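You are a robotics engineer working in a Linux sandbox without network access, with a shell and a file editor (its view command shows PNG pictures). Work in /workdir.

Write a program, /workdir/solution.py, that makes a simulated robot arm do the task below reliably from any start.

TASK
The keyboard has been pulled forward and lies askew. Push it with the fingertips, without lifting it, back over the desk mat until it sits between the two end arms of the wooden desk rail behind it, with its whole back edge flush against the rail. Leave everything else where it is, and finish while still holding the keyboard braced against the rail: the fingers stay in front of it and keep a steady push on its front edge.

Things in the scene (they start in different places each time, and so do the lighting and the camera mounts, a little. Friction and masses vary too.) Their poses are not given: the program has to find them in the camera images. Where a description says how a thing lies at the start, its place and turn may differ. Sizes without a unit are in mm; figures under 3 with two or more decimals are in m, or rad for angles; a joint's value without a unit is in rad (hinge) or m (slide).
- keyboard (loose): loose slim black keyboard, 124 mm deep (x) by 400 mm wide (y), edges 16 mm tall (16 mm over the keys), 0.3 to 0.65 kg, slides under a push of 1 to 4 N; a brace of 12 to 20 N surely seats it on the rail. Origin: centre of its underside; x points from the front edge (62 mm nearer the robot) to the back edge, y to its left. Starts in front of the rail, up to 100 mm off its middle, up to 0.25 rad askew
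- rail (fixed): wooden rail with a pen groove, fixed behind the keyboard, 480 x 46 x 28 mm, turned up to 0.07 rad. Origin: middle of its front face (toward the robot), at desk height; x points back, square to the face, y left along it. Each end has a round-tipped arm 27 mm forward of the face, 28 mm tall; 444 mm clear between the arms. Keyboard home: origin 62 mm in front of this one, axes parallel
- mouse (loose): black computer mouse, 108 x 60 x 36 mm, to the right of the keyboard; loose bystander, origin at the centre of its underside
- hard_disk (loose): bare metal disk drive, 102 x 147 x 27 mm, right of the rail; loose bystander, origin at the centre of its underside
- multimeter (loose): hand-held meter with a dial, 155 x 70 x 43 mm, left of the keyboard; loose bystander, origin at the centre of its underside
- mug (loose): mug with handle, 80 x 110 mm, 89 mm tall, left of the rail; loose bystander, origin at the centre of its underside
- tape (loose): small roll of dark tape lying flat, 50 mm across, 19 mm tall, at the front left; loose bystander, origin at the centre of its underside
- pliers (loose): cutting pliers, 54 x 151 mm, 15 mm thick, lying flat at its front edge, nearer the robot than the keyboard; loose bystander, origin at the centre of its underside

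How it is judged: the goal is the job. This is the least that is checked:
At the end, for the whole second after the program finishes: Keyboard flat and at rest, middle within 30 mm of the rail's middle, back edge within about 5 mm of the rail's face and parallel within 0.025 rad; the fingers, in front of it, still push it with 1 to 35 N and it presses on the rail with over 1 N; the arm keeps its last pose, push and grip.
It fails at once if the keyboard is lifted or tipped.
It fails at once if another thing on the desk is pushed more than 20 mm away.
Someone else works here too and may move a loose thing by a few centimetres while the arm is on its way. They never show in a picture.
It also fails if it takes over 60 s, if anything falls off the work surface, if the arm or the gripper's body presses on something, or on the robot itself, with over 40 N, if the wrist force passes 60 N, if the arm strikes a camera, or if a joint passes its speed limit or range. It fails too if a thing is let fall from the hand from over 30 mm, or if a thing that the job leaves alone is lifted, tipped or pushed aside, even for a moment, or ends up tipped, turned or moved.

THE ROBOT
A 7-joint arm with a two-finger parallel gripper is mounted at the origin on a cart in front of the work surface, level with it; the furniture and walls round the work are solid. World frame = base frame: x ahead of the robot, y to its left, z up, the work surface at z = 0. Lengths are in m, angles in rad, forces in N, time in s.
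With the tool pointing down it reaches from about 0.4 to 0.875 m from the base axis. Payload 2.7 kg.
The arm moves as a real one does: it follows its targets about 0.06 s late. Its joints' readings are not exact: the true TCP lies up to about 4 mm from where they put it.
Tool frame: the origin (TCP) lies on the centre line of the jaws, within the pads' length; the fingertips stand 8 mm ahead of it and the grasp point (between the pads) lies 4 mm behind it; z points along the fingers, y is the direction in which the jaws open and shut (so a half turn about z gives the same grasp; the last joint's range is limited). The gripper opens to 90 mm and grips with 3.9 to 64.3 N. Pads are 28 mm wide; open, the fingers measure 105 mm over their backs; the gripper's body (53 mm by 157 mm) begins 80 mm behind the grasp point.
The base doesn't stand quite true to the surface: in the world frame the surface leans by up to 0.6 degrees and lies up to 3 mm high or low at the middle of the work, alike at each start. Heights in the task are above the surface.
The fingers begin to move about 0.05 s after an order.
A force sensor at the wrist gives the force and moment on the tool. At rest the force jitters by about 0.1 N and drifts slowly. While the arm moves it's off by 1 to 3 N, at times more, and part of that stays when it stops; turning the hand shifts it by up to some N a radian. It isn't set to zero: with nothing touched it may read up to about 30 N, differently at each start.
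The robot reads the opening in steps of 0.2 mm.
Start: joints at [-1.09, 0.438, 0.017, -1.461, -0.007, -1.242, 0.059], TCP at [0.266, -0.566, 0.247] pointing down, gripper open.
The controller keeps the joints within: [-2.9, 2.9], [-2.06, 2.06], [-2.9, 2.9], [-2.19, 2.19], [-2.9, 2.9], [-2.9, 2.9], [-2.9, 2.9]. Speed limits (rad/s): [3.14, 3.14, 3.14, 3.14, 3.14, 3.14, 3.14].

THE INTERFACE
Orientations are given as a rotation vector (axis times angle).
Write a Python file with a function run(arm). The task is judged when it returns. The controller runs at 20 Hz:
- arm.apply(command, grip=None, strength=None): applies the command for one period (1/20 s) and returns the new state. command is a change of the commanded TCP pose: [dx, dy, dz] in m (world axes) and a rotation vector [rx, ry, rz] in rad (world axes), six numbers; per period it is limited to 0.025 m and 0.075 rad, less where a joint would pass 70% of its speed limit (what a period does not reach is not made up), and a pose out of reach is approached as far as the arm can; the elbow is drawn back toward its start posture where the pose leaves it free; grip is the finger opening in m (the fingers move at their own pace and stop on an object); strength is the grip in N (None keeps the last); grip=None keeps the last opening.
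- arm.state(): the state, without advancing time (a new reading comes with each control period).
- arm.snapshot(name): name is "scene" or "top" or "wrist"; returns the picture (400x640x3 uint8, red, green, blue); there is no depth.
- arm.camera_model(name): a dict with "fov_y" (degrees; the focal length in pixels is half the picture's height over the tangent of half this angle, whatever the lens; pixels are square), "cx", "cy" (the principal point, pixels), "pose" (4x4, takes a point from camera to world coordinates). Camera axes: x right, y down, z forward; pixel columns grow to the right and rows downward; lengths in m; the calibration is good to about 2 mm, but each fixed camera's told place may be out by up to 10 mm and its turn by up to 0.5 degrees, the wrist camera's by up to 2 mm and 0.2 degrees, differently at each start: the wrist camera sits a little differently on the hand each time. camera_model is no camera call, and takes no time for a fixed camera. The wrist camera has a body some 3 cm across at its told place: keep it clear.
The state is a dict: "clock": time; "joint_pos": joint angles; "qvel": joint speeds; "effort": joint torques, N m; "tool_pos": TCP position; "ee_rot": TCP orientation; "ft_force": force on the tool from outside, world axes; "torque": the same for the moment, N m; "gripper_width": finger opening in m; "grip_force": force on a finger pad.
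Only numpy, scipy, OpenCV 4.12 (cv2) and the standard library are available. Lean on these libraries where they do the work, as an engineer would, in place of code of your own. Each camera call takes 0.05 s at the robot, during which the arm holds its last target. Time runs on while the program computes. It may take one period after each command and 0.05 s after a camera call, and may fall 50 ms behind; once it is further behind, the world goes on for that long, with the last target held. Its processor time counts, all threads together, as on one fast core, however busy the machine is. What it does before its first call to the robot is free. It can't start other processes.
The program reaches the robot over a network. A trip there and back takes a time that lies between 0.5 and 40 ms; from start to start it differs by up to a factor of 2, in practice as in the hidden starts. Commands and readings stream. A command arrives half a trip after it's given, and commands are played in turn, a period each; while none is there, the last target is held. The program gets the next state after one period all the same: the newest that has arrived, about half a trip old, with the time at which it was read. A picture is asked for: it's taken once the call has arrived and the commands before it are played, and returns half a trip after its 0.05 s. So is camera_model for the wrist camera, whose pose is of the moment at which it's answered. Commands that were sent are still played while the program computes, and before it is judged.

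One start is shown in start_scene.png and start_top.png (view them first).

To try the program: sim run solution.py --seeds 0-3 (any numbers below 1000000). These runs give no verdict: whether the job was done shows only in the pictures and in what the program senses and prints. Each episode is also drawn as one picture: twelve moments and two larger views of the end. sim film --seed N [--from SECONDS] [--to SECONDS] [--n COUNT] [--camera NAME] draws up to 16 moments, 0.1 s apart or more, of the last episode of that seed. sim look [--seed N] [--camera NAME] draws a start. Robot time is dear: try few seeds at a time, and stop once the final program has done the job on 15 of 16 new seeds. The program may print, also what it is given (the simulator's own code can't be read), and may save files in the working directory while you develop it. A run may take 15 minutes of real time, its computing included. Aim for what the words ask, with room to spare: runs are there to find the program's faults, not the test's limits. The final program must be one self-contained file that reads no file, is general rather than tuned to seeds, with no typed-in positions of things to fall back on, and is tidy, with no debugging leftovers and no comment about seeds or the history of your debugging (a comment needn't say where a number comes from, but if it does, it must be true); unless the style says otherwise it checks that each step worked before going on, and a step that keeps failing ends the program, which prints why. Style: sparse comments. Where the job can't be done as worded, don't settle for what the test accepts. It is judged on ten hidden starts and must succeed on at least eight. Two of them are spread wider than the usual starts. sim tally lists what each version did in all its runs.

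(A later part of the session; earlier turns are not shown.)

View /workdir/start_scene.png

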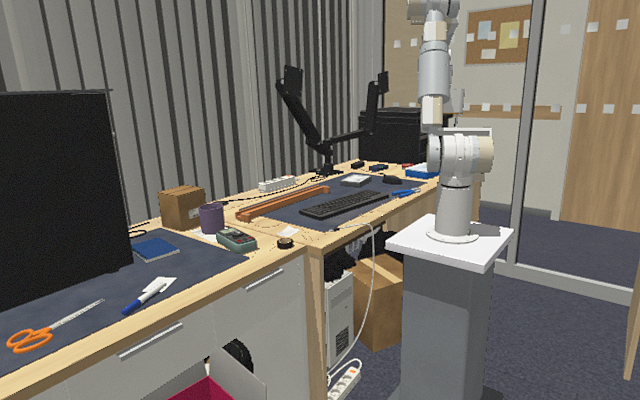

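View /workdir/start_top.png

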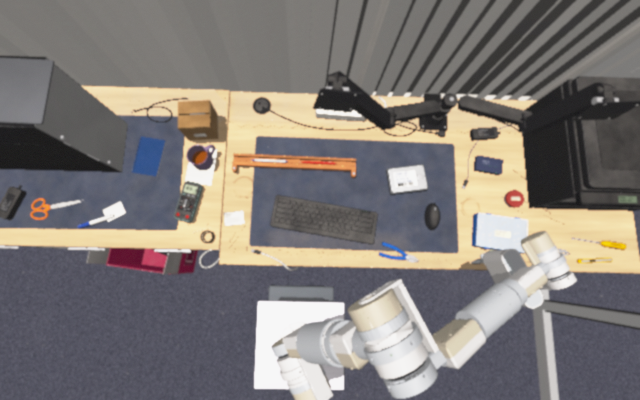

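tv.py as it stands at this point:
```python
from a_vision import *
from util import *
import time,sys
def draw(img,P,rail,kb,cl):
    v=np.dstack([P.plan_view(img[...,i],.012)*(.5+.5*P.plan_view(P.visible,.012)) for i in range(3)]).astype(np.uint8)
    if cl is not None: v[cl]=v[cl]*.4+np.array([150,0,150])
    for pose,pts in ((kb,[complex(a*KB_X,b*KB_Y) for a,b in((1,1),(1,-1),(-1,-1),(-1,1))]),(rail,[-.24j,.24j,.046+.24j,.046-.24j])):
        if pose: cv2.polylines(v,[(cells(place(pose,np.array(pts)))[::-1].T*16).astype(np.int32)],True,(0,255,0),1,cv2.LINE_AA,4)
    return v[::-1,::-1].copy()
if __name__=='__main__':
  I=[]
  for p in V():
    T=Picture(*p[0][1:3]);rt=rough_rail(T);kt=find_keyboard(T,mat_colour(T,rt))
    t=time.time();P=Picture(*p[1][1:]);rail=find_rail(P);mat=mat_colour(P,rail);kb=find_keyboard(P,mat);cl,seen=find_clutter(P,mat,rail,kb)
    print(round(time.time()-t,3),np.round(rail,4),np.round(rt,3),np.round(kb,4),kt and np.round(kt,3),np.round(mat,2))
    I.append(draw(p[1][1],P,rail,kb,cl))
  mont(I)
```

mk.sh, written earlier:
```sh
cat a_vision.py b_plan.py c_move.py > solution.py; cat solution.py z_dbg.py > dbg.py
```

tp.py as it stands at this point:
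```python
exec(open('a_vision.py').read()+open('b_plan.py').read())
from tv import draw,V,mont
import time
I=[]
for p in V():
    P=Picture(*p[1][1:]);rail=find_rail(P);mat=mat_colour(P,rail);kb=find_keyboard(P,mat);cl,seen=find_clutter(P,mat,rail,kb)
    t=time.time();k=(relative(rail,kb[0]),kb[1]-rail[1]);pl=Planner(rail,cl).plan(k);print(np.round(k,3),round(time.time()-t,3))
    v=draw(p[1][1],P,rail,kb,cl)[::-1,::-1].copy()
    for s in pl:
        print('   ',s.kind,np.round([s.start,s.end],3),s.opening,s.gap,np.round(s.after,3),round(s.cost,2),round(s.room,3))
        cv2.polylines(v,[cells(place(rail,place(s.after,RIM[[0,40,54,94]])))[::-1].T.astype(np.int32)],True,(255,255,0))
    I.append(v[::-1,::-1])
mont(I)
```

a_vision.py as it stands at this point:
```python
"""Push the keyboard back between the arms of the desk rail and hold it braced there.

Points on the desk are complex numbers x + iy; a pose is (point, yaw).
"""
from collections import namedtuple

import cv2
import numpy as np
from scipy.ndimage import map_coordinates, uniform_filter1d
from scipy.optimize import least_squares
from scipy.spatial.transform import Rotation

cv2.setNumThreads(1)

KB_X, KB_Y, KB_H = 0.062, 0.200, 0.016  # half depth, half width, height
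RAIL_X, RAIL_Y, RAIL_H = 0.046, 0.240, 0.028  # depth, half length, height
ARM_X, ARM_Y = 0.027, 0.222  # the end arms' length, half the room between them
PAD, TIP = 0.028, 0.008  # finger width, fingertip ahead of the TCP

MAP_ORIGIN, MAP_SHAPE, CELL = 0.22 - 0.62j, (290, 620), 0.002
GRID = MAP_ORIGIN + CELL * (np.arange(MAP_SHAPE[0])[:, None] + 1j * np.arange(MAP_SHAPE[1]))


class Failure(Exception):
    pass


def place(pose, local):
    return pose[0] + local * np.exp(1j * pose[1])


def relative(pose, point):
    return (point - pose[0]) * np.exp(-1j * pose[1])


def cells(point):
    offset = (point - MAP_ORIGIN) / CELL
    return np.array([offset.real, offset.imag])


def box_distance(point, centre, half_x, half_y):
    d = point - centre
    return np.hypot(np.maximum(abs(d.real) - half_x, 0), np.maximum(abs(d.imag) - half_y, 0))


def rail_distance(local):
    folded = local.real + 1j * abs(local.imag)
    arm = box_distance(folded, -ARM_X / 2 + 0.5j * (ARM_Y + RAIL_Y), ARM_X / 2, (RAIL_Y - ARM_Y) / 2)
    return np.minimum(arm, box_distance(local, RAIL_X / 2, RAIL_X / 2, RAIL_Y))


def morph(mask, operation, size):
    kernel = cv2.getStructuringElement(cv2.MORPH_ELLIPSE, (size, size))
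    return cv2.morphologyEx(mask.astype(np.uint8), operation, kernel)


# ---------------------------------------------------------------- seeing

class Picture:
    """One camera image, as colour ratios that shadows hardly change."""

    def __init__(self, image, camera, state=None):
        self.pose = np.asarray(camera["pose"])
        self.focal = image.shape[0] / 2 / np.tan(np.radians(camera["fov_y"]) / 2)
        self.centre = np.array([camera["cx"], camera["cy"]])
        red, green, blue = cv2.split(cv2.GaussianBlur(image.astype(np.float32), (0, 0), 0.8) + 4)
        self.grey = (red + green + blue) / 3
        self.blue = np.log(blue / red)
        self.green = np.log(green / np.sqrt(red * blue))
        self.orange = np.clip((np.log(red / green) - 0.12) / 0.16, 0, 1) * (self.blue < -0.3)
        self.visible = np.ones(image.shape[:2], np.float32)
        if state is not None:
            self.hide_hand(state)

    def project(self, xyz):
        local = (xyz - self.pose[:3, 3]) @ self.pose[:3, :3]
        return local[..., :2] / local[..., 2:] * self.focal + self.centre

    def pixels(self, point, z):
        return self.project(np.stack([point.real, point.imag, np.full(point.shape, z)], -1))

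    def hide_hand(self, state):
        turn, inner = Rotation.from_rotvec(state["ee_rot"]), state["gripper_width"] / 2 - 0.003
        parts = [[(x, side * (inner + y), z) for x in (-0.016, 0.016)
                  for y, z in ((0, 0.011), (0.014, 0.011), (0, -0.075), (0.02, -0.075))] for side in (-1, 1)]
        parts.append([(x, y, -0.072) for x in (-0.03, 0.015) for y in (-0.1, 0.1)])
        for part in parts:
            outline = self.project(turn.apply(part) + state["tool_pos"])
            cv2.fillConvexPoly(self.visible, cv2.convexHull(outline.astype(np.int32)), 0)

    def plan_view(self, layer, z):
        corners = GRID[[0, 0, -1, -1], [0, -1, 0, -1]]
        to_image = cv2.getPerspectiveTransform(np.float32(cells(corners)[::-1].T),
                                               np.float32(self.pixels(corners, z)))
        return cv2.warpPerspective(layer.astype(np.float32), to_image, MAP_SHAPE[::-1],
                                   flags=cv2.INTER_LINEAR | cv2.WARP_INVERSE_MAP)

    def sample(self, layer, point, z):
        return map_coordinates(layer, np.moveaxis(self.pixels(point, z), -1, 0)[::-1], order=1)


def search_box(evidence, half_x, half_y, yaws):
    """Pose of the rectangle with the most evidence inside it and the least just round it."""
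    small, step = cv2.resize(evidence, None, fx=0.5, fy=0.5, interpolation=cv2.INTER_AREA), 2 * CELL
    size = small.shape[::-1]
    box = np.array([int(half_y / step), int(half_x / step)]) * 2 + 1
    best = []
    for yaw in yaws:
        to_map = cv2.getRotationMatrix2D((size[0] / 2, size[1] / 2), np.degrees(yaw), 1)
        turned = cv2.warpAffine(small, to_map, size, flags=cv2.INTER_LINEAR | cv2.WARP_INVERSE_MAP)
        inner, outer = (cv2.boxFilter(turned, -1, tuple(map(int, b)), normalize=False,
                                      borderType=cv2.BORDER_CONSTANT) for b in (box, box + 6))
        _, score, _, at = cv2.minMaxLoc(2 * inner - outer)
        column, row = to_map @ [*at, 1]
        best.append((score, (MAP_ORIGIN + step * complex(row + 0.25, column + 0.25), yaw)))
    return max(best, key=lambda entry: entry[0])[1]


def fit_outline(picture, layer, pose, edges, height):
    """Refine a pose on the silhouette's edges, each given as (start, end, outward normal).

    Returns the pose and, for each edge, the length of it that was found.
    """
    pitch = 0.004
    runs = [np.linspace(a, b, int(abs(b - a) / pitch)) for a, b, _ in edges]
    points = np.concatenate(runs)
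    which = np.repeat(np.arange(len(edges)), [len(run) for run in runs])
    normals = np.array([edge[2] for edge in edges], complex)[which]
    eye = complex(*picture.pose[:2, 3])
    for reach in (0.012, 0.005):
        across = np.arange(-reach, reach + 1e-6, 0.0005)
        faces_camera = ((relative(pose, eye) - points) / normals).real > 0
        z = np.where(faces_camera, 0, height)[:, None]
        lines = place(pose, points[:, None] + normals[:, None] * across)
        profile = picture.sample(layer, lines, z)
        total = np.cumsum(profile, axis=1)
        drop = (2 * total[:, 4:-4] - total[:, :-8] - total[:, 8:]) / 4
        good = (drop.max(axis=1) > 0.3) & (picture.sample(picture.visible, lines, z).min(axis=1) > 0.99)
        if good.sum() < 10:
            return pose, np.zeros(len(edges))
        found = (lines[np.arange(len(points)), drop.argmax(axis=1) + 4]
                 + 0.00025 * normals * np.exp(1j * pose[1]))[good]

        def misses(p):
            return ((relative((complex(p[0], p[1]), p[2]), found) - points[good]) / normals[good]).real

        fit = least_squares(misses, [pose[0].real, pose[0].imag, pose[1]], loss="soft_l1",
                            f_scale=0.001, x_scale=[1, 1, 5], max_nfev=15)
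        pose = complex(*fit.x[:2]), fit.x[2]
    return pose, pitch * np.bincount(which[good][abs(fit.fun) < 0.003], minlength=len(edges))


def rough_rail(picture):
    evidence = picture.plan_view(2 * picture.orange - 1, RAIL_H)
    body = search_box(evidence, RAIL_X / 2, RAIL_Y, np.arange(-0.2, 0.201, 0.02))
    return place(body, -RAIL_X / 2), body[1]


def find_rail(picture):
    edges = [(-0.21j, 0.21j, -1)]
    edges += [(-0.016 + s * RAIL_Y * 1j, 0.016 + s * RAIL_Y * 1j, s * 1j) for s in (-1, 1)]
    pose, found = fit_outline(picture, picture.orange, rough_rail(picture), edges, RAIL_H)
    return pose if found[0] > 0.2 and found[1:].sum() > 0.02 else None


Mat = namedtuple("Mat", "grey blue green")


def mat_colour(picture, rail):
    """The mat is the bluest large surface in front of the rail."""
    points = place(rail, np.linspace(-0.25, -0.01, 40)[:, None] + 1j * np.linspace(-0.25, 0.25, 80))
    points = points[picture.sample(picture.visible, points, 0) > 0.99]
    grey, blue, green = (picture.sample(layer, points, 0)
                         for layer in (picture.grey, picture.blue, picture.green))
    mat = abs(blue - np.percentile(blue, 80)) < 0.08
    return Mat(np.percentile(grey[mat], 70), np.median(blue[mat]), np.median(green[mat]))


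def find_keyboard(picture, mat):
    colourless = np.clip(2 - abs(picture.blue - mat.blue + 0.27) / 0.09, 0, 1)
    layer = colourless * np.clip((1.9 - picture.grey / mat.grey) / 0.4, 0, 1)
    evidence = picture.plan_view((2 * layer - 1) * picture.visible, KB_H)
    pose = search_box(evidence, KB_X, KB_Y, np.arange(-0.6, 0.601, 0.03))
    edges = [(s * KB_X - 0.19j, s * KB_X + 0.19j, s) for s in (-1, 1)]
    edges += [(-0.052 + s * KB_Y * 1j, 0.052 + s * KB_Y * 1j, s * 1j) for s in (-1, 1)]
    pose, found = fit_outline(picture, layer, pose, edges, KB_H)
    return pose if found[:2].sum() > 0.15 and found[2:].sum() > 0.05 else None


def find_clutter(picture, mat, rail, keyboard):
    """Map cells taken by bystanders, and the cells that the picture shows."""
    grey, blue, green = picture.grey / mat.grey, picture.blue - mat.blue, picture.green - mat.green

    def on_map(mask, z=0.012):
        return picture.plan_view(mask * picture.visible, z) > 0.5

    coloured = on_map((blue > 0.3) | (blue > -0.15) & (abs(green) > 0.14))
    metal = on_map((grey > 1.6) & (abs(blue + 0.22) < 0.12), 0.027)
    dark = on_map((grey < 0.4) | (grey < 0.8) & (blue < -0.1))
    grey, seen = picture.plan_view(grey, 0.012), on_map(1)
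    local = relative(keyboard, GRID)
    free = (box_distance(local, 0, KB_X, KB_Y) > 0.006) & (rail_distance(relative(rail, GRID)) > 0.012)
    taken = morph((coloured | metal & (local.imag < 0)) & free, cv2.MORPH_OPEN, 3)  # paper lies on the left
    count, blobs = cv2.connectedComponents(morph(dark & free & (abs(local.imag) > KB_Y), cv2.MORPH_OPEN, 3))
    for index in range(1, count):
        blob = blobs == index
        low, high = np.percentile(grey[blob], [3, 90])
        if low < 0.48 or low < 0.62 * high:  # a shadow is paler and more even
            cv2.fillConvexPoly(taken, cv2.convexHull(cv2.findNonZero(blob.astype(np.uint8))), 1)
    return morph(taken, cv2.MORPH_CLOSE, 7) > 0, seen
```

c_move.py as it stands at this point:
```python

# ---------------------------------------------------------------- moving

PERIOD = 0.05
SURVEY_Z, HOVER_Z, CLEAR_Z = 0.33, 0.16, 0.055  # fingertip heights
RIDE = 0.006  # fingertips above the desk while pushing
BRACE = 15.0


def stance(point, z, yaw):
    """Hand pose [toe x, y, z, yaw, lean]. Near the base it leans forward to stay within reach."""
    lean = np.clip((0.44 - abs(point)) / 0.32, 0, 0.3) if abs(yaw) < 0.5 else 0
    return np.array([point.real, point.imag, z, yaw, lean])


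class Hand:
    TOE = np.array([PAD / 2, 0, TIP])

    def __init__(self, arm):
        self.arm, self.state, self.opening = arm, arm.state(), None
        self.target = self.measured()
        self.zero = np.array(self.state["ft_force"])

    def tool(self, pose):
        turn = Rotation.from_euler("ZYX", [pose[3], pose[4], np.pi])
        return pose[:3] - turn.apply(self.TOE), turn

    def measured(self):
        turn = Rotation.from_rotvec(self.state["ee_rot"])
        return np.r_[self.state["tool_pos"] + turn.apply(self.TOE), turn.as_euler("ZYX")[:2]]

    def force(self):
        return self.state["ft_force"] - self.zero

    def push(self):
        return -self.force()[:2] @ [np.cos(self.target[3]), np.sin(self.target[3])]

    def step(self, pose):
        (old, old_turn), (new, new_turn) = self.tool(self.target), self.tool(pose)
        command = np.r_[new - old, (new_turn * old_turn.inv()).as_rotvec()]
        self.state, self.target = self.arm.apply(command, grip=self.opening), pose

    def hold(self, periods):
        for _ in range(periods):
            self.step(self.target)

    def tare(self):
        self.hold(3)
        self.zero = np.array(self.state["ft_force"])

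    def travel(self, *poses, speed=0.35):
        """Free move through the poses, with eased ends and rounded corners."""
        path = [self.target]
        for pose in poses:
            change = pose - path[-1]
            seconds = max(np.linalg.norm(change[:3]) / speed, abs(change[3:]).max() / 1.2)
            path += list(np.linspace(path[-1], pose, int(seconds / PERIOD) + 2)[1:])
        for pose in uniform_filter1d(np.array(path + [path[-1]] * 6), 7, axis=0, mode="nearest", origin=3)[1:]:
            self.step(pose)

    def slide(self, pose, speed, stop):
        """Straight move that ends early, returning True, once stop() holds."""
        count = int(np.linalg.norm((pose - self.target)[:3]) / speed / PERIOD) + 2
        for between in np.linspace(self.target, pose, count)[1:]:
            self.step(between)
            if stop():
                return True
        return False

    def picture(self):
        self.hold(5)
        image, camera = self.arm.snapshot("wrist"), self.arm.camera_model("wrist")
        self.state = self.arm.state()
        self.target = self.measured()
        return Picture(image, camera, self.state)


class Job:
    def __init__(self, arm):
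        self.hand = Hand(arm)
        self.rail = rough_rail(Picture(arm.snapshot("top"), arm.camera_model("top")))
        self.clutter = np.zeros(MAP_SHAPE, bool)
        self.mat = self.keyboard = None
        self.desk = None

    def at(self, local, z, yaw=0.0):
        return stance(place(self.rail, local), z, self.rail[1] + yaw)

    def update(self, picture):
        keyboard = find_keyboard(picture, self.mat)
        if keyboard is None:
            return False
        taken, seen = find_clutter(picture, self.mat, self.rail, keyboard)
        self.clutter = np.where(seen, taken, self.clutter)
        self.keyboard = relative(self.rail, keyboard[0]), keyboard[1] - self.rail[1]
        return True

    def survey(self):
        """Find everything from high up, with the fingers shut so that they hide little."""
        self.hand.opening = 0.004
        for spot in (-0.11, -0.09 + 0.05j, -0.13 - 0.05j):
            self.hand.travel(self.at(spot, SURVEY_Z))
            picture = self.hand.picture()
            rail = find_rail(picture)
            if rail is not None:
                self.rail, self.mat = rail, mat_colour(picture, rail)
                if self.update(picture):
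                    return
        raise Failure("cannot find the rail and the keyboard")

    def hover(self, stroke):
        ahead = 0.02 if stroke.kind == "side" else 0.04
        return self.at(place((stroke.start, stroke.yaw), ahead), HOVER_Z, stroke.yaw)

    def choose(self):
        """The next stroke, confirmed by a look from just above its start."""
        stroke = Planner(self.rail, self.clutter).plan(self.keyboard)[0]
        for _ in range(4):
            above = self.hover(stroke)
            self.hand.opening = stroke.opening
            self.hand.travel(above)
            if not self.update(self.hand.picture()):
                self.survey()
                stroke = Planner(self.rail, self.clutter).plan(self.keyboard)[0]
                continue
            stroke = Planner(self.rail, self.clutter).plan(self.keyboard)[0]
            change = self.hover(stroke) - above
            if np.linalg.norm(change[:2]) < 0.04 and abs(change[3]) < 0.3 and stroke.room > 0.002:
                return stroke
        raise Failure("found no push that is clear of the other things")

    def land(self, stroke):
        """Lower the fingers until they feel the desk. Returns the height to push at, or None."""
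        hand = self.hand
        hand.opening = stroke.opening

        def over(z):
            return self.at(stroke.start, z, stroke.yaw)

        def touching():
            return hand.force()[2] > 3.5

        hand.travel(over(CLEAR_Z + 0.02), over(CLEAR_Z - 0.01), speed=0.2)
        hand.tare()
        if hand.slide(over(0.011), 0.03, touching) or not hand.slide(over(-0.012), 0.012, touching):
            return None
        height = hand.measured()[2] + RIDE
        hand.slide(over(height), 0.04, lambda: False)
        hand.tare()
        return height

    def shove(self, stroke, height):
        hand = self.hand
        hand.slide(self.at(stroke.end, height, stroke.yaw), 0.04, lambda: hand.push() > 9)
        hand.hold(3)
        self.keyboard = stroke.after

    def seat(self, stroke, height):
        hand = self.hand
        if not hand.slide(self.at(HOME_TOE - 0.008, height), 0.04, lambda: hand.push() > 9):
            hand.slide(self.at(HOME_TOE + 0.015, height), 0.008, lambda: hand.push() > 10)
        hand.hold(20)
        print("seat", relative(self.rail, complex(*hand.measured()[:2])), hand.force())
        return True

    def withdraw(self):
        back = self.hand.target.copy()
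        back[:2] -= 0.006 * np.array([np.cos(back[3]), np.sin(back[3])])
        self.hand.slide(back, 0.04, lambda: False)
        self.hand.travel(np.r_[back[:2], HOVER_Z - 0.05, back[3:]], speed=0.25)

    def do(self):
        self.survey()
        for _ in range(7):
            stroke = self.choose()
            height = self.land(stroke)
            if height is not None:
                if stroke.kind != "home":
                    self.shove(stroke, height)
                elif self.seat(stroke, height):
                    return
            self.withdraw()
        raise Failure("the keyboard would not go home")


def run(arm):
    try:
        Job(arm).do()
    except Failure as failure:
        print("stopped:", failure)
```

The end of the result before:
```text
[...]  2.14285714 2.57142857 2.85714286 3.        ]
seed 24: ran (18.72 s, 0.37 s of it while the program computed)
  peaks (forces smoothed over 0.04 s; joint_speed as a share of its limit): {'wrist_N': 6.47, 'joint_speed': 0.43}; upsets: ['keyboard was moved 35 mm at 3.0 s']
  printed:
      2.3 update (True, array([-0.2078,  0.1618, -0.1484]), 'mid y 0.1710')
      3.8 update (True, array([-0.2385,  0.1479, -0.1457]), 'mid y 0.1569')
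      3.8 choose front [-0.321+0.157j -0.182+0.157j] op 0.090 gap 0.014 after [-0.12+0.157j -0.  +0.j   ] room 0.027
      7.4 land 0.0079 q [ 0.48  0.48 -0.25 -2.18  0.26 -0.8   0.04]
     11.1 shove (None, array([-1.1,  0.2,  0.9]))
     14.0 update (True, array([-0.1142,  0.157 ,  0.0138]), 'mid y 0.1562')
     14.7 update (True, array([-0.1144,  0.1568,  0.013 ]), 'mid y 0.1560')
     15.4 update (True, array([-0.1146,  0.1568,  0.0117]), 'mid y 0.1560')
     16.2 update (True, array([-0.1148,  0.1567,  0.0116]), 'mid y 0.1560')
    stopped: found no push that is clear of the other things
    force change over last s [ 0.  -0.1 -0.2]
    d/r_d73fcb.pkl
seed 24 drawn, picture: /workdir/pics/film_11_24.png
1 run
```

```bash
cd /workdir; cat > show.py <<'E'
exec(open('a_vision.py').read()+open('b_plan.py').read())
from tv import draw,mont
import sys,pickle
I=[]
for f in sys.argv[1:]:
  log,pics,ev=pickle.load(open(f'd/r_{f}.pkl','rb'))
  for i,rail,k,cl in ev:
    P=Picture(*pics[i][1:]);kb=k and (place(rail,k[0]),k[1]+rail[1])
    I.append(cv2.resize(draw(pics[i][1],P,rail,kb,cl),(640,300)))
    if k: print([(s.kind,round(s.room,3),round(s.cost,1)) for s in Planner(rail,cl).plan(k)])
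mont(I)
E
python3 show.py d73fcb; python3 -c "
import pickle,numpy as np
from scipy.spatial.transform import Rotation as R
log,pics,ev=pickle.load(open('d/r_d73fcb.pkl','rb'))
C=np.cumsum([c[:3] for c,s in log],0);C+=log[0][1]['tool_pos']
z=log[0][1]['ft_force']
for (c,s),p in zip(log,C):
  if 4.6<s['clock']<11.6: print('%.2f'%s['clock'],(s['tool_pos']*1e3).round(1),((s['tool_pos']-p)*1e3).round(1),(s['ft_force']-z).round(1))
"
```

View /workdir/d/m.png

```text
[('front', np.float32(0.015), np.float32(1.6)), ('side', np.float64(0.037), 1.1), ('home', np.float32(0.052), 1.0)]
[('front', np.float32(0.027), 1.0), ('side', np.float32(0.039), 1.1), ('home', np.float32(0.047), 1.0)]
[('side', np.float32(0.0), np.float32(11.1)), ('home', np.float32(0.054), 1.0)]
[('side', np.float32(0.0), np.float32(11.1)), ('home', np.float32(0.054), 1.0)]
[('side', np.float32(0.0), np.float32(11.1)), ('home', np.float32(0.053), 1.0)]
[('side', np.float32(0.0), np.float32(11.1)), ('home', np.float32(0.053), 1.0)]
4.64 [307.1  82.4  86. ] [2.7 0.6 9.2] [-0.4  0.9  0.5]
4.69 [304.8  81.6  78.3] [2.1 0.1 7.9] [-0.1  0.8 -0.2]
4.74 [303.   81.   71.5] [ 1.2 -0.4  6.6] [-0.9 -0.3 -0.6]
4.79 [302.1  80.7  65.9] [ 0.3 -0.7  5.2] [-0.5  0.1  0.1]
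4.84 [301.9  80.7  61.3] [ 0.1 -0.7  3.5] [ 0.  -0.3  0.2]
4.89 [301.9  80.8  58.2] [ 0.1 -0.6  1.8] [-0.3  0.5 -0.7]
4.94 [302.   80.9  56.6] [ 0.2 -0.5  0.3] [-0.   0.1 -0. ]
4.99 [302.1  81.   56.4] [ 0.3 -0.4  0.1] [ 0.2 -0.1  1.1]
5.04 [302.   81.   56.4] [ 0.2 -0.4  0.1] [-0.1 -0.1  0.9]
5.09 [302.1  81.   56.4] [ 0.3 -0.4  1.5] [-0.6 -0.5  1. ]
5.14 [302.7  81.5  56. ] [0.9 0.2 2.6] [-0.   0.1  0.9]
5.19 [303.1  81.6  55. ] [1.3 0.3 3.1] [0.  0.1 0.8]
5.24 [303.3  81.5  53.7] [1.5 0.1 3.3] [-0.3  0.2  0.4]
5.29 [303.3  81.3  52.2] [ 1.5 -0.1  3.3] [-0.1  0.   0.9]
5.34 [303.3  81.2  50.7] [ 1.5 -0.1  3.2] [ 0.1 -0.2  0.5]
5.39 [303.3  81.2  49.1] [ 1.5 -0.2  3.1] [ 0.1 -0.3  0.3]
5.44 [303.2  81.2  47.5] [ 1.4 -0.2  3. ] [-0.1  0.3  0.2]
5.49 [303.2  81.2  45.9] [ 1.4 -0.1  2.9] [-0.2  0.4  0.1]
5.54 [303.1  81.3  44.4] [ 1.3 -0.1  2.8] [-0.4  0.   0.4]
5.59 [303.1  81.3  42.9] [ 1.3 -0.1  2.7] [0.1 0.1 0.3]
5.64 [303.1  81.3  41.3] [ 1.3 -0.1  2.7] [-0.2  0.1  0.6]
5.69 [303.1  81.3  39.8] [ 1.3 -0.   2.7] [0.1 0.2 0.5]
5.74 [303.1  81.3  38.3] [ 1.3 -0.   2.7] [ 0.2 -0.3  1. ]
5.79 [303.2  81.3  36.9] [ 1.4 -0.   2.7] [0.1 0.1 0.5]
5.84 [303.2  81.4  35.4] [ 1.4 -0.   2.6] [-0.2  0.3  0.3]
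5.89 [303.2  81.4  33.9] [ 1.4 -0.   2.6] [0.  0.6 0.5]
5.94 [303.2  81.4  32.4] [1.4 0.  2.6] [-0.3  0.   1. ]
5.99 [303.2  81.4  30.9] [1.4 0.  2.6] [-0.1 -0.4  0.4]
6.04 [303.3  81.4  29.5] [1.5 0.  2.6] [ 0.  -0.   0.7]
6.09 [303.3  81.4  28. ] [1.5 0.  2.6] [-0.1 -0.   0.8]
6.14 [303.3  81.4  26.5] [1.5 0.  2.6] [-0.4 -0.7  0.5]
6.19 [303.3  81.4  25. ] [1.5 0.  2.7] [-0.3 -0.2  0.4]
6.24 [303.3  81.4  23.6] [ 1.5 -0.   1.8] [-0.5 -0.1  0.6]
6.29 [303.2  81.3  22.7] [ 1.4 -0.1  1.5] [-0.  -0.3  0.4]
6.34 [303.2  81.3  22.1] [ 1.4 -0.1  1.5] [-0.3 -0.3  0.4]
6.39 [303.3  81.4  21.6] [ 1.5 -0.   1.6] [-0.  -0.   0.4]
6.44 [303.4  81.4  21.1] [1.6 0.  1.7] [-0.1 -0.4  0.4]
6.49 [303.4  81.4  20.6] [1.6 0.1 1.7] [-0.3 -0.1  0.6]
6.54 [303.4  81.4  20. ] [1.6 0.1 1.8] [ 0.1 -0.1  0.7]
6.59 [303.4  81.4  19.4] [1.6 0.1 1.8] [-0.  -0.1  0.4]
6.64 [303.4  81.4  18.8] [1.7 0.1 1.8] [ 0.1 -0.   0.6]
6.69 [303.4  81.4  18.2] [1.6 0.1 1.8] [0.1 0.  0.5]
6.74 [303.4  81.4  17.6] [1.7 0.1 1.8] [0.1 0.1 0.5]
6.79 [303.4  81.4  17. ] [1.6 0.1 1.7] [-0.3 -0.2  0.2]
6.84 [303.5  81.4  16.5] [1.7 0.1 1.7] [ 0.  -0.1  0.1]
6.89 [303.4  81.4  15.9] [1.6 0.1 1.7] [ 0.2 -0.4  0.2]
6.94 [303.5  81.4  15.3] [1.7 0.1 1.7] [ 0.1 -0.1  0.7]
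6.99 [303.4  81.4  14.7] [1.6 0.1 1.7] [-0.1 -0.1  0.7]
7.04 [303.3  81.4  14.1] [1.5 0.1 1.8] [-0.5  0.4  2.9]
7.09 [303.2  81.5  13.7] [1.4 0.1 1.9] [0.1 0.4 7.1]
7.14 [303.   81.5  13.4] [ 1.2  0.1 -0.3] [-0.6  0.9  6.6]
7.19 [303.   81.5  13.4] [ 1.2  0.1 -2.1] [-0.3  1.5  6. ]
7.24 [303.   81.4  13.7] [ 1.2  0.1 -3.7] [0.1 1.  1.4]
7.29 [302.1  81.4  14.9] [ 0.3  0.  -4.4] [ 0.2  0.  -0.3]
7.34 [301.1  81.5  16.6] [-0.7  0.1 -2.7] [-0.2 -0.   0.3]
7.39 [301.1  81.3  17.7] [-0.7 -0.1 -1.6] [-0.1 -0.2  0.6]
7.44 [301.2  81.1  18.2] [-0.6 -0.3 -1.1] [-0.1  0.1  0.4]
7.49 [301.3  81.   18.5] [-2.5 -0.4 -0.8] [-0.2 -0.1 -0. ]
7.54 [301.5  80.8  18.7] [-4.2 -0.5 -0.5] [ 0.1 -0.4  0.6]
7.59 [301.7  80.7  19. ] [-5.9 -0.7 -0.2] [-0.2  0.   0.5]
7.64 [302.   80.4  19.2] [-7.5 -1.   0.1] [-0.7 -0.1  0.5]
7.69 [303.3  79.9  19.1] [-8.2 -1.5  0. ] [-0.1 -0.1  0.2]
7.74 [304.6  79.5  19. ] [-8.8 -1.9 -0.1] [-0.5  0.2 -0.1]
7.79 [305.8  79.2  18.8] [-9.6 -2.2 -0.2] [-0.2  0.5  0.3]
7.84 [306.9  78.9  18.6] [-10.4  -2.5  -0.4] [-0.4  0.   0.1]
7.89 [308.   78.7  18.3] [-11.3  -2.7  -0.5] [ 0.1 -0.5  0.6]
7.94 [309.5  78.6  18.2] [-11.7  -2.8  -0.6] [-0.8 -0.1  1. ]
7.99 [312.   78.8  18.3] [-11.1  -2.6  -0.4] [-2.5 -0.5 -0.2]
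8.04 [315.5  79.3  18.5] [-9.5 -2.1 -0.2] [-1.  -0.6  0.9]
8.09 [319.3  79.8  18.8] [-7.7 -1.6  0.1] [-0.1 -0.4 -0.2]
8.14 [322.8  80.3  19. ] [-6.1 -1.1  0.4] [-1.2  0.3  0.1]
8.19 [325.9  80.6  19.2] [-4.9 -0.8  0.6] [-0.7 -0.5  0.1]
8.24 [328.7  80.9  19.4] [-4.1 -0.5  0.8] [-0.9 -0.8 -0.2]
8.29 [331.2  81.1  19.5] [-3.5 -0.3  1. ] [-1.3 -0.3 -0.2]
8.34 [333.6  81.3  19.6] [-3.1 -0.1  1.1] [-0.9 -0.4 -0.5]
8.39 [335.9  81.4  19.7] [-2.7 -0.   1.3] [-1.4 -0.1 -0.3]
8.44 [338.1  81.5  19.7] [-2.5  0.1  1.4] [-0.8 -0.4 -0.2]
8.49 [340.3  81.7  19.8] [-2.2  0.2  1.5] [-1.3  0.2 -0.2]
8.54 [342.4  81.8  19.9] [-2.   0.3  1.7] [-1.2 -0.1 -0.4]
8.59 [344.5  81.9  20. ] [-1.9  0.4  1.8] [-1.1 -0.  -0.3]
8.64 [346.6  82.   20. ] [-1.7  0.5  1.9] [-0.7  0.4  0.2]
8.69 [348.7  82.1  20.1] [-1.6  0.6  2.1] [-1.   0.3 -0.2]
8.74 [350.7  82.2  20.2] [-1.5  0.7  2.2] [-1.  -0.  -0.4]
8.79 [352.7  82.3  20.3] [-1.4  0.8  2.3] [-0.6 -0.3 -0.3]
8.84 [354.7  82.3  20.2] [-1.3  0.9  2.3] [-0.4 -0.1  0.4]
8.89 [356.6  82.1  20. ] [-1.4  0.7  2.2] [-1.   0.1  1. ]
8.94 [358.3  81.9  19.8] [-1.6  0.4  2. ] [-1.4  0.3  2. ]
8.99 [360.   81.6  19.6] [-1.9  0.1  1.8] [-1.9  0.4  3.5]
9.04 [361.9  81.4  19.3] [-2.  -0.1  1.6] [-1.9  0.2  3.2]
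9.09 [363.8  81.2  19.1] [-1.9 -0.2  1.5] [-2.   0.2  3.3]
9.14 [365.8  81.1  18.9] [-1.9 -0.3  1.3] [-2.   0.1  2.8]
9.19 [367.7  81.1  18.7] [-1.9 -0.4  1.2] [-1.5 -0.1  3.2]
9.24 [369.7  81.   18.6] [-1.9 -0.4  1.1] [-1.6  0.   2.8]
9.29 [371.6  81.   18.5] [-1.9 -0.5  1. ] [-1.6 -0.1  2.5]
9.34 [373.6  81.   18.4] [-1.9 -0.5  1. ] [-1.6  0.   2.7]
9.39 [375.5  81.   18.3] [-1.9 -0.5  1. ] [-2.2 -0.3  3.2]
9.44 [377.5  81.   18.2] [-1.9 -0.5  0.9] [-1.8 -0.3  3.2]
9.49 [379.4  81.   18.1] [-1.9 -0.4  0.9] [-2.3 -0.5  3.4]
9.54 [381.4  81.   18.1] [-1.9 -0.4  0.9] [-1.5 -0.3  3. ]
9.59 [383.3  81.   18. ] [-1.9 -0.4  0.9] [-1.7 -0.4  2.8]
9.64 [385.3  81.1  18. ] [-1.9 -0.4  0.9] [-1.2 -0.6  2.9]
9.69 [387.2  81.1  17.9] [-1.9 -0.4  0.9] [-1.8 -0.6  2.8]
9.74 [389.1  81.1  17.8] [-1.9 -0.4  0.9] [-1.9 -0.2  3.1]
9.79 [391.1  81.1  17.8] [-1.9 -0.4  0.9] [-2.3 -0.3  2.7]
9.84 [393.   81.1  17.7] [-1.9 -0.4  0.9] [-1.6 -0.2  2. ]
9.89 [395.   81.1  17.7] [-1.9 -0.4  0.9] [-1.3  0.2  2.2]
9.94 [396.9  81.1  17.6] [-1.9 -0.4  0.9] [-1.4  0.3  2.6]
9.99 [398.9  81.1  17.6] [-1.9 -0.4  0.9] [-1.2  0.4  2.1]
10.04 [400.8  81.1  17.5] [-1.9 -0.4  0.9] [-1.7  0.4  2.3]
10.09 [402.8  81.1  17.5] [-1.9 -0.4  0.9] [-1.2 -0.4  2.4]
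10.14 [404.7  81.1  17.4] [-1.9 -0.4  0.9] [-1.6  0.1  2.1]
10.19 [406.7  81.1  17.3] [-1.9 -0.4  0.9] [-2.1 -0.2  2.3]
10.24 [408.6  81.1  17.3] [-1.9 -0.4  0.9] [-2.1  0.   2.5]
10.29 [410.6  81.1  17.2] [-1.9 -0.4  0.9] [-1.7  0.3  2.2]
10.34 [412.5  81.1  17.2] [-1.9 -0.4  0.9] [-1.8 -0.1  2.1]
10.39 [414.5  81.1  17.1] [-1.9 -0.4  0.9] [-1.9 -0.1  1.8]
10.44 [416.4  81.1  17. ] [-1.9 -0.4  0.9] [-1.8 -0.5  1.7]
10.49 [418.3  81.1  17. ] [-1.9 -0.4  0.9] [-1.5 -0.3  1.9]
10.54 [420.3  81.2  16.9] [-1.9 -0.3  0.9] [-1.7 -0.7  1.6]
10.59 [422.2  81.2  16.9] [-1.9 -0.3  0.9] [-1.9 -0.4  2.3]
10.64 [424.2  81.2  16.8] [-1.9 -0.3  0.9] [-1.6  0.2  2.3]
10.69 [426.1  81.2  16.8] [-1.9 -0.3  0.9] [-1.5  0.1  1.9]
10.74 [428.1  81.2  16.7] [-1.9 -0.3  0.9] [-1.5  0.3  2.2]
10.79 [430.   81.2  16.6] [-1.9 -0.3  0.9] [-1.3 -0.4  1.7]
10.84 [432.   81.2  16.6] [-1.9 -0.3  0.9] [-1.3  0.   2. ]
10.89 [433.9  81.2  16.5] [-1.9 -0.4  0.9] [-1.2 -0.1  2.2]
10.94 [435.9  81.2  16.5] [-1.9 -0.4  0.9] [-1.2  0.1  1.9]
10.99 [437.7  81.2  16.4] [-0.1 -0.4  0.9] [-1.   0.7  1.7]
11.04 [438.5  81.2  16.4] [ 0.7 -0.4  0.9] [-1.2  0.2  1.3]
11.09 [438.5  81.2  16.4] [ 0.7 -0.4  0.9] [-1.3  0.3  1.2]
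11.14 [438.5  81.2  16.4] [ 2.2 -0.4  0.9] [-1.4  0.1  1.6]
11.19 [438.6  81.2  16.4] [ 3.8 -0.4  0.9] [-2.1 -0.   1.8]
11.24 [439.2  80.8  16.4] [ 5.8 -0.7  0.8] [-0.4  0.7  0.6]
11.29 [438.2  79.8  15.9] [ 6.4 -1.7  0.3] [ 0.4 -0.3  0.3]
11.34 [435.7  79.   15.2] [ 3.9 -2.6 -2. ] [-0.8 -0.5 -0.6]
11.39 [434.4  78.8  15.7] [ 2.6 -2.8 -4.7] [-1.  -0.3 -0.7]
11.44 [433.9  79.1  18.3] [ 2.1 -2.5 -7. ] [ 0.3  0.6 -1.1]
11.49 [431.9  79.   22.6] [ 0.1 -2.6 -9.1] [-0.6  0.3 -0.1]
11.54 [429.6  78.7  28.6] [ -2.2  -2.8 -11.2] [-0.5 -0.7 -0.6]
11.59 [428.3  78.6  36.4] [ -3.5  -2.9 -13.2] [-0.3  0.4 -0.3]
```

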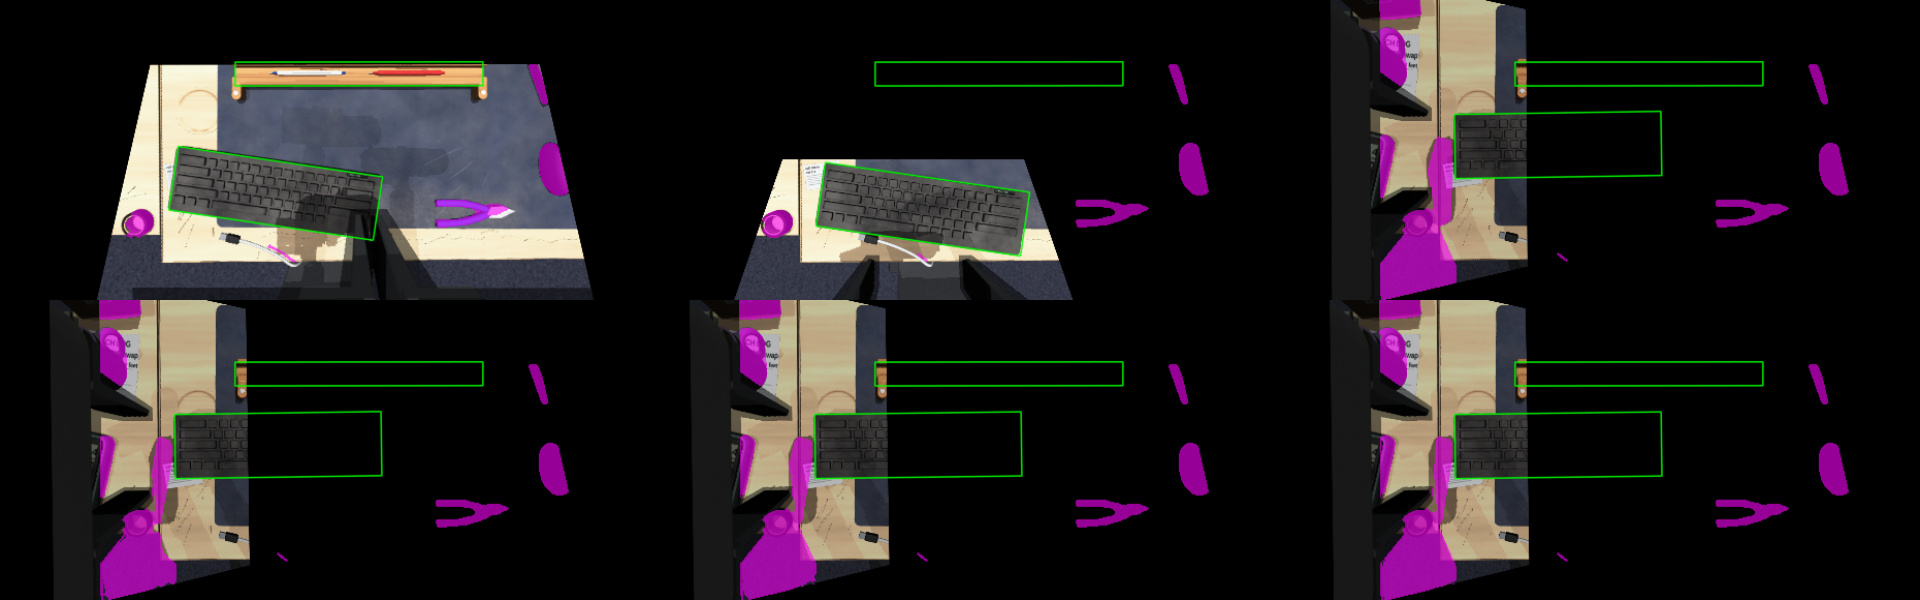

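```bash
cd /workdir; python3 - <<'E'
s=open('a_vision.py').read()
s=s.replace('''"grey blue green")''','''"grey blue green view")''')
s=s.replace('''    return Mat(np.percentile(grey[mat], 70), np.median(blue[mat]), np.median(green[mat]))
''','''    return Mat(np.percentile(grey[mat], 70), np.median(blue[mat]), np.median(green[mat]), picture)


def exposed(mat, picture):
    """The mat's colour at the exposure of another picture."""
    greys, usable = [], True
    for view in (mat.view, picture):
        greys.append(view.plan_view(view.grey, 0))
        usable &= (view.plan_view(view.visible, 0) > 0.99) & (greys[-1] < 220)
    if usable.sum() < 500:
        return mat
    return mat._replace(grey=mat.grey * np.median(greys[1][usable] / greys[0][usable]))
''')
s=s.replace("(grey < 0.8) & (blue < -0.1))","(grey < 0.8) & (abs(blue + 0.25) < 0.15))")
a=s.index("    taken = morph((coloured")
s=s[:a]+'''    metal &= local.imag < 0  # what is bright on the left is paper
    taken = morph(coloured & free, cv2.MORPH_OPEN, 3) | morph(metal & free, cv2.MORPH_OPEN, 5)
    count, blobs = cv2.connectedComponents(morph(dark & free & (abs(local.imag) > KB_Y), cv2.MORPH_OPEN, 3))
    for index in range(1, count):
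        blob = blobs == index
        low, high = np.percentile(grey[blob], [3, 90])
        if low < 0.48 or low < 0.62 * high:  # a shadow is paler and more even
            taken[blob] = 1
    return morph(taken, cv2.MORPH_CLOSE, 11) > 0, seen

'''
open('a_vision.py','w').write(s)
s=open('c_move.py').read()
s=s.replace("(0.44 - abs(point)) / 0.32, 0, 0.3)","(0.45 - abs(point)) / 0.32, 0, 0.42)")
s=s.replace('''        keyboard = find_keyboard(picture, self.mat)''','''        mat = exposed(self.mat, picture)
        keyboard = find_keyboard(picture, mat)''').replace("find_clutter(picture, self.mat,","find_clutter(picture, mat,")
a=s.index("    def seat(");b=s.index("    def withdraw")
s=s[:a]+'''    def seat(self, height):
        """Push home and brace. True if the force is steady with the keyboard at the rail's face."""
        hand = self.hand
        hand.slide(self.at(HOME_TOE - 0.008 + 1j * self.toe().imag, height), 0.04, lambda: hand.push() > BLOCKED)
        forward = np.r_[np.cos(self.rail[1]), np.sin(self.rail[1]), 0, 0, 0]
        steady = 0
        for _ in range(140):
            error = BRACE - hand.push()
            steady = steady + 1 if abs(error) < 2 else 0
            if steady >= 12:
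                return abs(self.toe().real - HOME_TOE) < 0.008
            if self.toe().real > HOME_TOE + 0.012:
                break
            hand.step(hand.target + forward * (0 if steady else np.clip(4e-5 * error, -0.001, 0.0006)))
        return False

'''+s[b:]
s=s.replace("self.seat(stroke, height)","self.seat(height)").replace("hand.push() > 9","hand.push() > BLOCKED").replace("BRACE = 15.0","BLOCKED, BRACE = 9.0, 15.0  # N")
s=s.replace('''    def update(self''','''    def toe(self):
        return relative(self.rail, complex(*self.hand.measured()[:2]))

    def update(self''')
s=s.replace("back[:2] -= 0.006","back[:2] -= 0.012").replace('''        self.hand.slide(back, 0.04, lambda: False)
''','''        self.hand.slide(back, 0.05, lambda: False)
        self.hand.hold(2)
''').replace("        self.desk = None\n","")
open('c_move.py','w').write(s)
E
sh mk.sh; sim run dbg.py --seeds 24,10 | tee d/out; python3 show.py $(grep -o 'r_[0-9a-f]*' d/out | cut -c3-)
```

View /workdir/d/m.png

```text
seed 24: stopped at 60.00 s: out of time (60.0 s, 0.93 s of it while the program computed)
  peaks (forces smoothed over 0.04 s; joint_speed as a share of its limit): {'wrist_N': 14.46, 'joint_speed': 0.52}; upsets: ['keyboard was moved 35 mm at 3.0 s']
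  printed:
      2.3 update (True, array([-0.2078,  0.1618, -0.1484]), 'mid y 0.1710')
      3.9 update (True, array([-0.2385,  0.1478, -0.1452]), 'mid y 0.1568')
      3.9 choose front [-0.321+0.157j -0.182+0.157j] op 0.090 gap 0.014 after [-0.12+0.157j -0.  +0.j   ] room 0.044
      7.6 land 0.0071 q [ 0.27  0.49 -0.01 -2.16  0.13 -0.89  0.16]
     11.2 shove (None, array([-0.4,  0.4,  0.4]))
     14.3 update (True, array([-0.1149,  0.1566,  0.0056]), 'mid y 0.1563')
     14.3 choose side [-0.116+0.371j -0.115+0.2j  ] op 0.078 gap 0.014 after [-0.114+0.j  0.006+0.j] room 0.037
     17.7 land 0.0057 q [ 0.64  0.68 -0.07 -1.72  0.06 -0.75  2.1 ]
     20.3 shove (None, array([ 4. , 10.5, -7.3]))
     23.3 update (True, array([-0.1147,  0.081 ,  0.0077]), 'mid y 0.0805')
     25.4 update (True, array([-0.1144,  0.0779,  0.0072]), 'mid y 0.0774')
     25.4 choose side [-0.116+0.292j -0.115+0.2j  ] op 0.078 gap 0.014 after [-0.114+0.j  0.007+0.j] room 0.037
     28.9 land 0.0051 q [ 0.51  0.62 -0.05 -1.83  0.04 -0.69  2.  ]
     29.5 shove (None, array([ 1.8, 12.2, -3.6]))
     32.5 update (True, array([-0.1147,  0.081 ,  0.0084]), 'mid y 0.0804')
     34.6 update (True, array([-0.1145,  0.0779,  0.0065]), 'mid y 0.0775')
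     34.6 choose side [-0.116+0.292j -0.115+0.2j  ] op 0.078 gap 0.014 after [-0.114+0.j  0.007+0.j] room 0.037
     38.1 land 0.0051 q [ 0.51  0.62 -0.05 -1.83  0.04 -0.69  2.  ]
     38.7 shove (None, array([ 1.2, 12.7, -3.2]))
     41.8 update (True, array([-0.1147,  0.0809,  0.0082]), 'mid y 0.0804')
     43.8 update (True, array([-0.1142,  0.078 ,  0.0091]), 'mid y 0.0774')
     43.8 choose side [-0.116+0.292j -0.115+0.201j] op 0.078 gap 0.014 after [-0.113+0.001j  0.009+0.j   ] room 0.037
     47.3 land 0.0051 q [ 0.51  0.62 -0.05 -1.83  0.04 -0.69  2.  ]
     47.9 shove (None, array([ 1.4, 12.7, -3.5]))
     50.9 update (True, array([-0.1147,  0.0809,  0.0077]), 'mid y 0.0804')
     53.0 update (True, array([-0.1145,  0.0779,  0.0068]), 'mid y 0.0775')
     53.0 choose side [-0.116+0.292j -0.115+0.2j  ] op 0.078 gap 0.014 after [-0.114+0.j  0.007+0.j] room 0.037
     56.5 land 0.0051 q [ 0.51  0.62 -0.05 -1.83  0.04 -0.69  2.  ]
     57.1 shove (None, array([ 1.7, 12.6, -3.4]))
seed 10: ran (29.48 s, 0.3 s of it while the program computed)
  peaks (forces smoothed over 0.04 s; joint_speed as a share of its limit): {'wrist_N': 29.82, 'joint_speed': 0.5}
  printed:
      2.6 update (True, array([-0.2333, -0.1155,  0.1835]), 'mid y -0.1268')
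      4.9 update (True, array([-0.232 , -0.1218,  0.173 ]), 'mid y -0.1325')
      4.9 choose side [-0.195-0.333j -0.221-0.186j] op 0.078 gap 0.014 after [-0.255+0.011j  0.173+0.j   ] room 0.021
      8.6 land 0.0036 q [-0.57  0.66  0.04 -1.74 -0.03 -0.74 -2.22]
     12.5 shove (None, array([ 0.5, -0.8,  0. ]))
     15.7 update (True, array([-0.2564,  0.0173,  0.1755]), 'mid y 0.0065')
     15.7 choose home [-0.341+0.006j -0.124+0.006j] op 0.090 gap 0.014 after [-0.062+0.006j  0.   +0.j   ] room 0.064
     19.5 land 0.0044 q [ 0.29  0.52 -0.22 -2.11  0.2  -0.8  -0.03]
     27.0 seat (np.True_, array([-15.4,   2.7,  16.4]), np.complex128(-0.1243+0.0109j))
    force change over last s [-3.3  0.2  4.1]
    d/r_81de2c.pkl
seed 10 drawn, picture: /workdir/pics/film_13_10.png
seed 24 drawn, picture: /workdir/pics/film_13_24.png
2 run
[('side', np.float32(0.02), np.float32(1.4)), ('home', np.float32(0.062), 1.0)]
[('side', np.float32(0.021), 1.1), ('home', np.float32(0.068), 1.0)]
[('home', np.float32(0.064), 1.0)]
```

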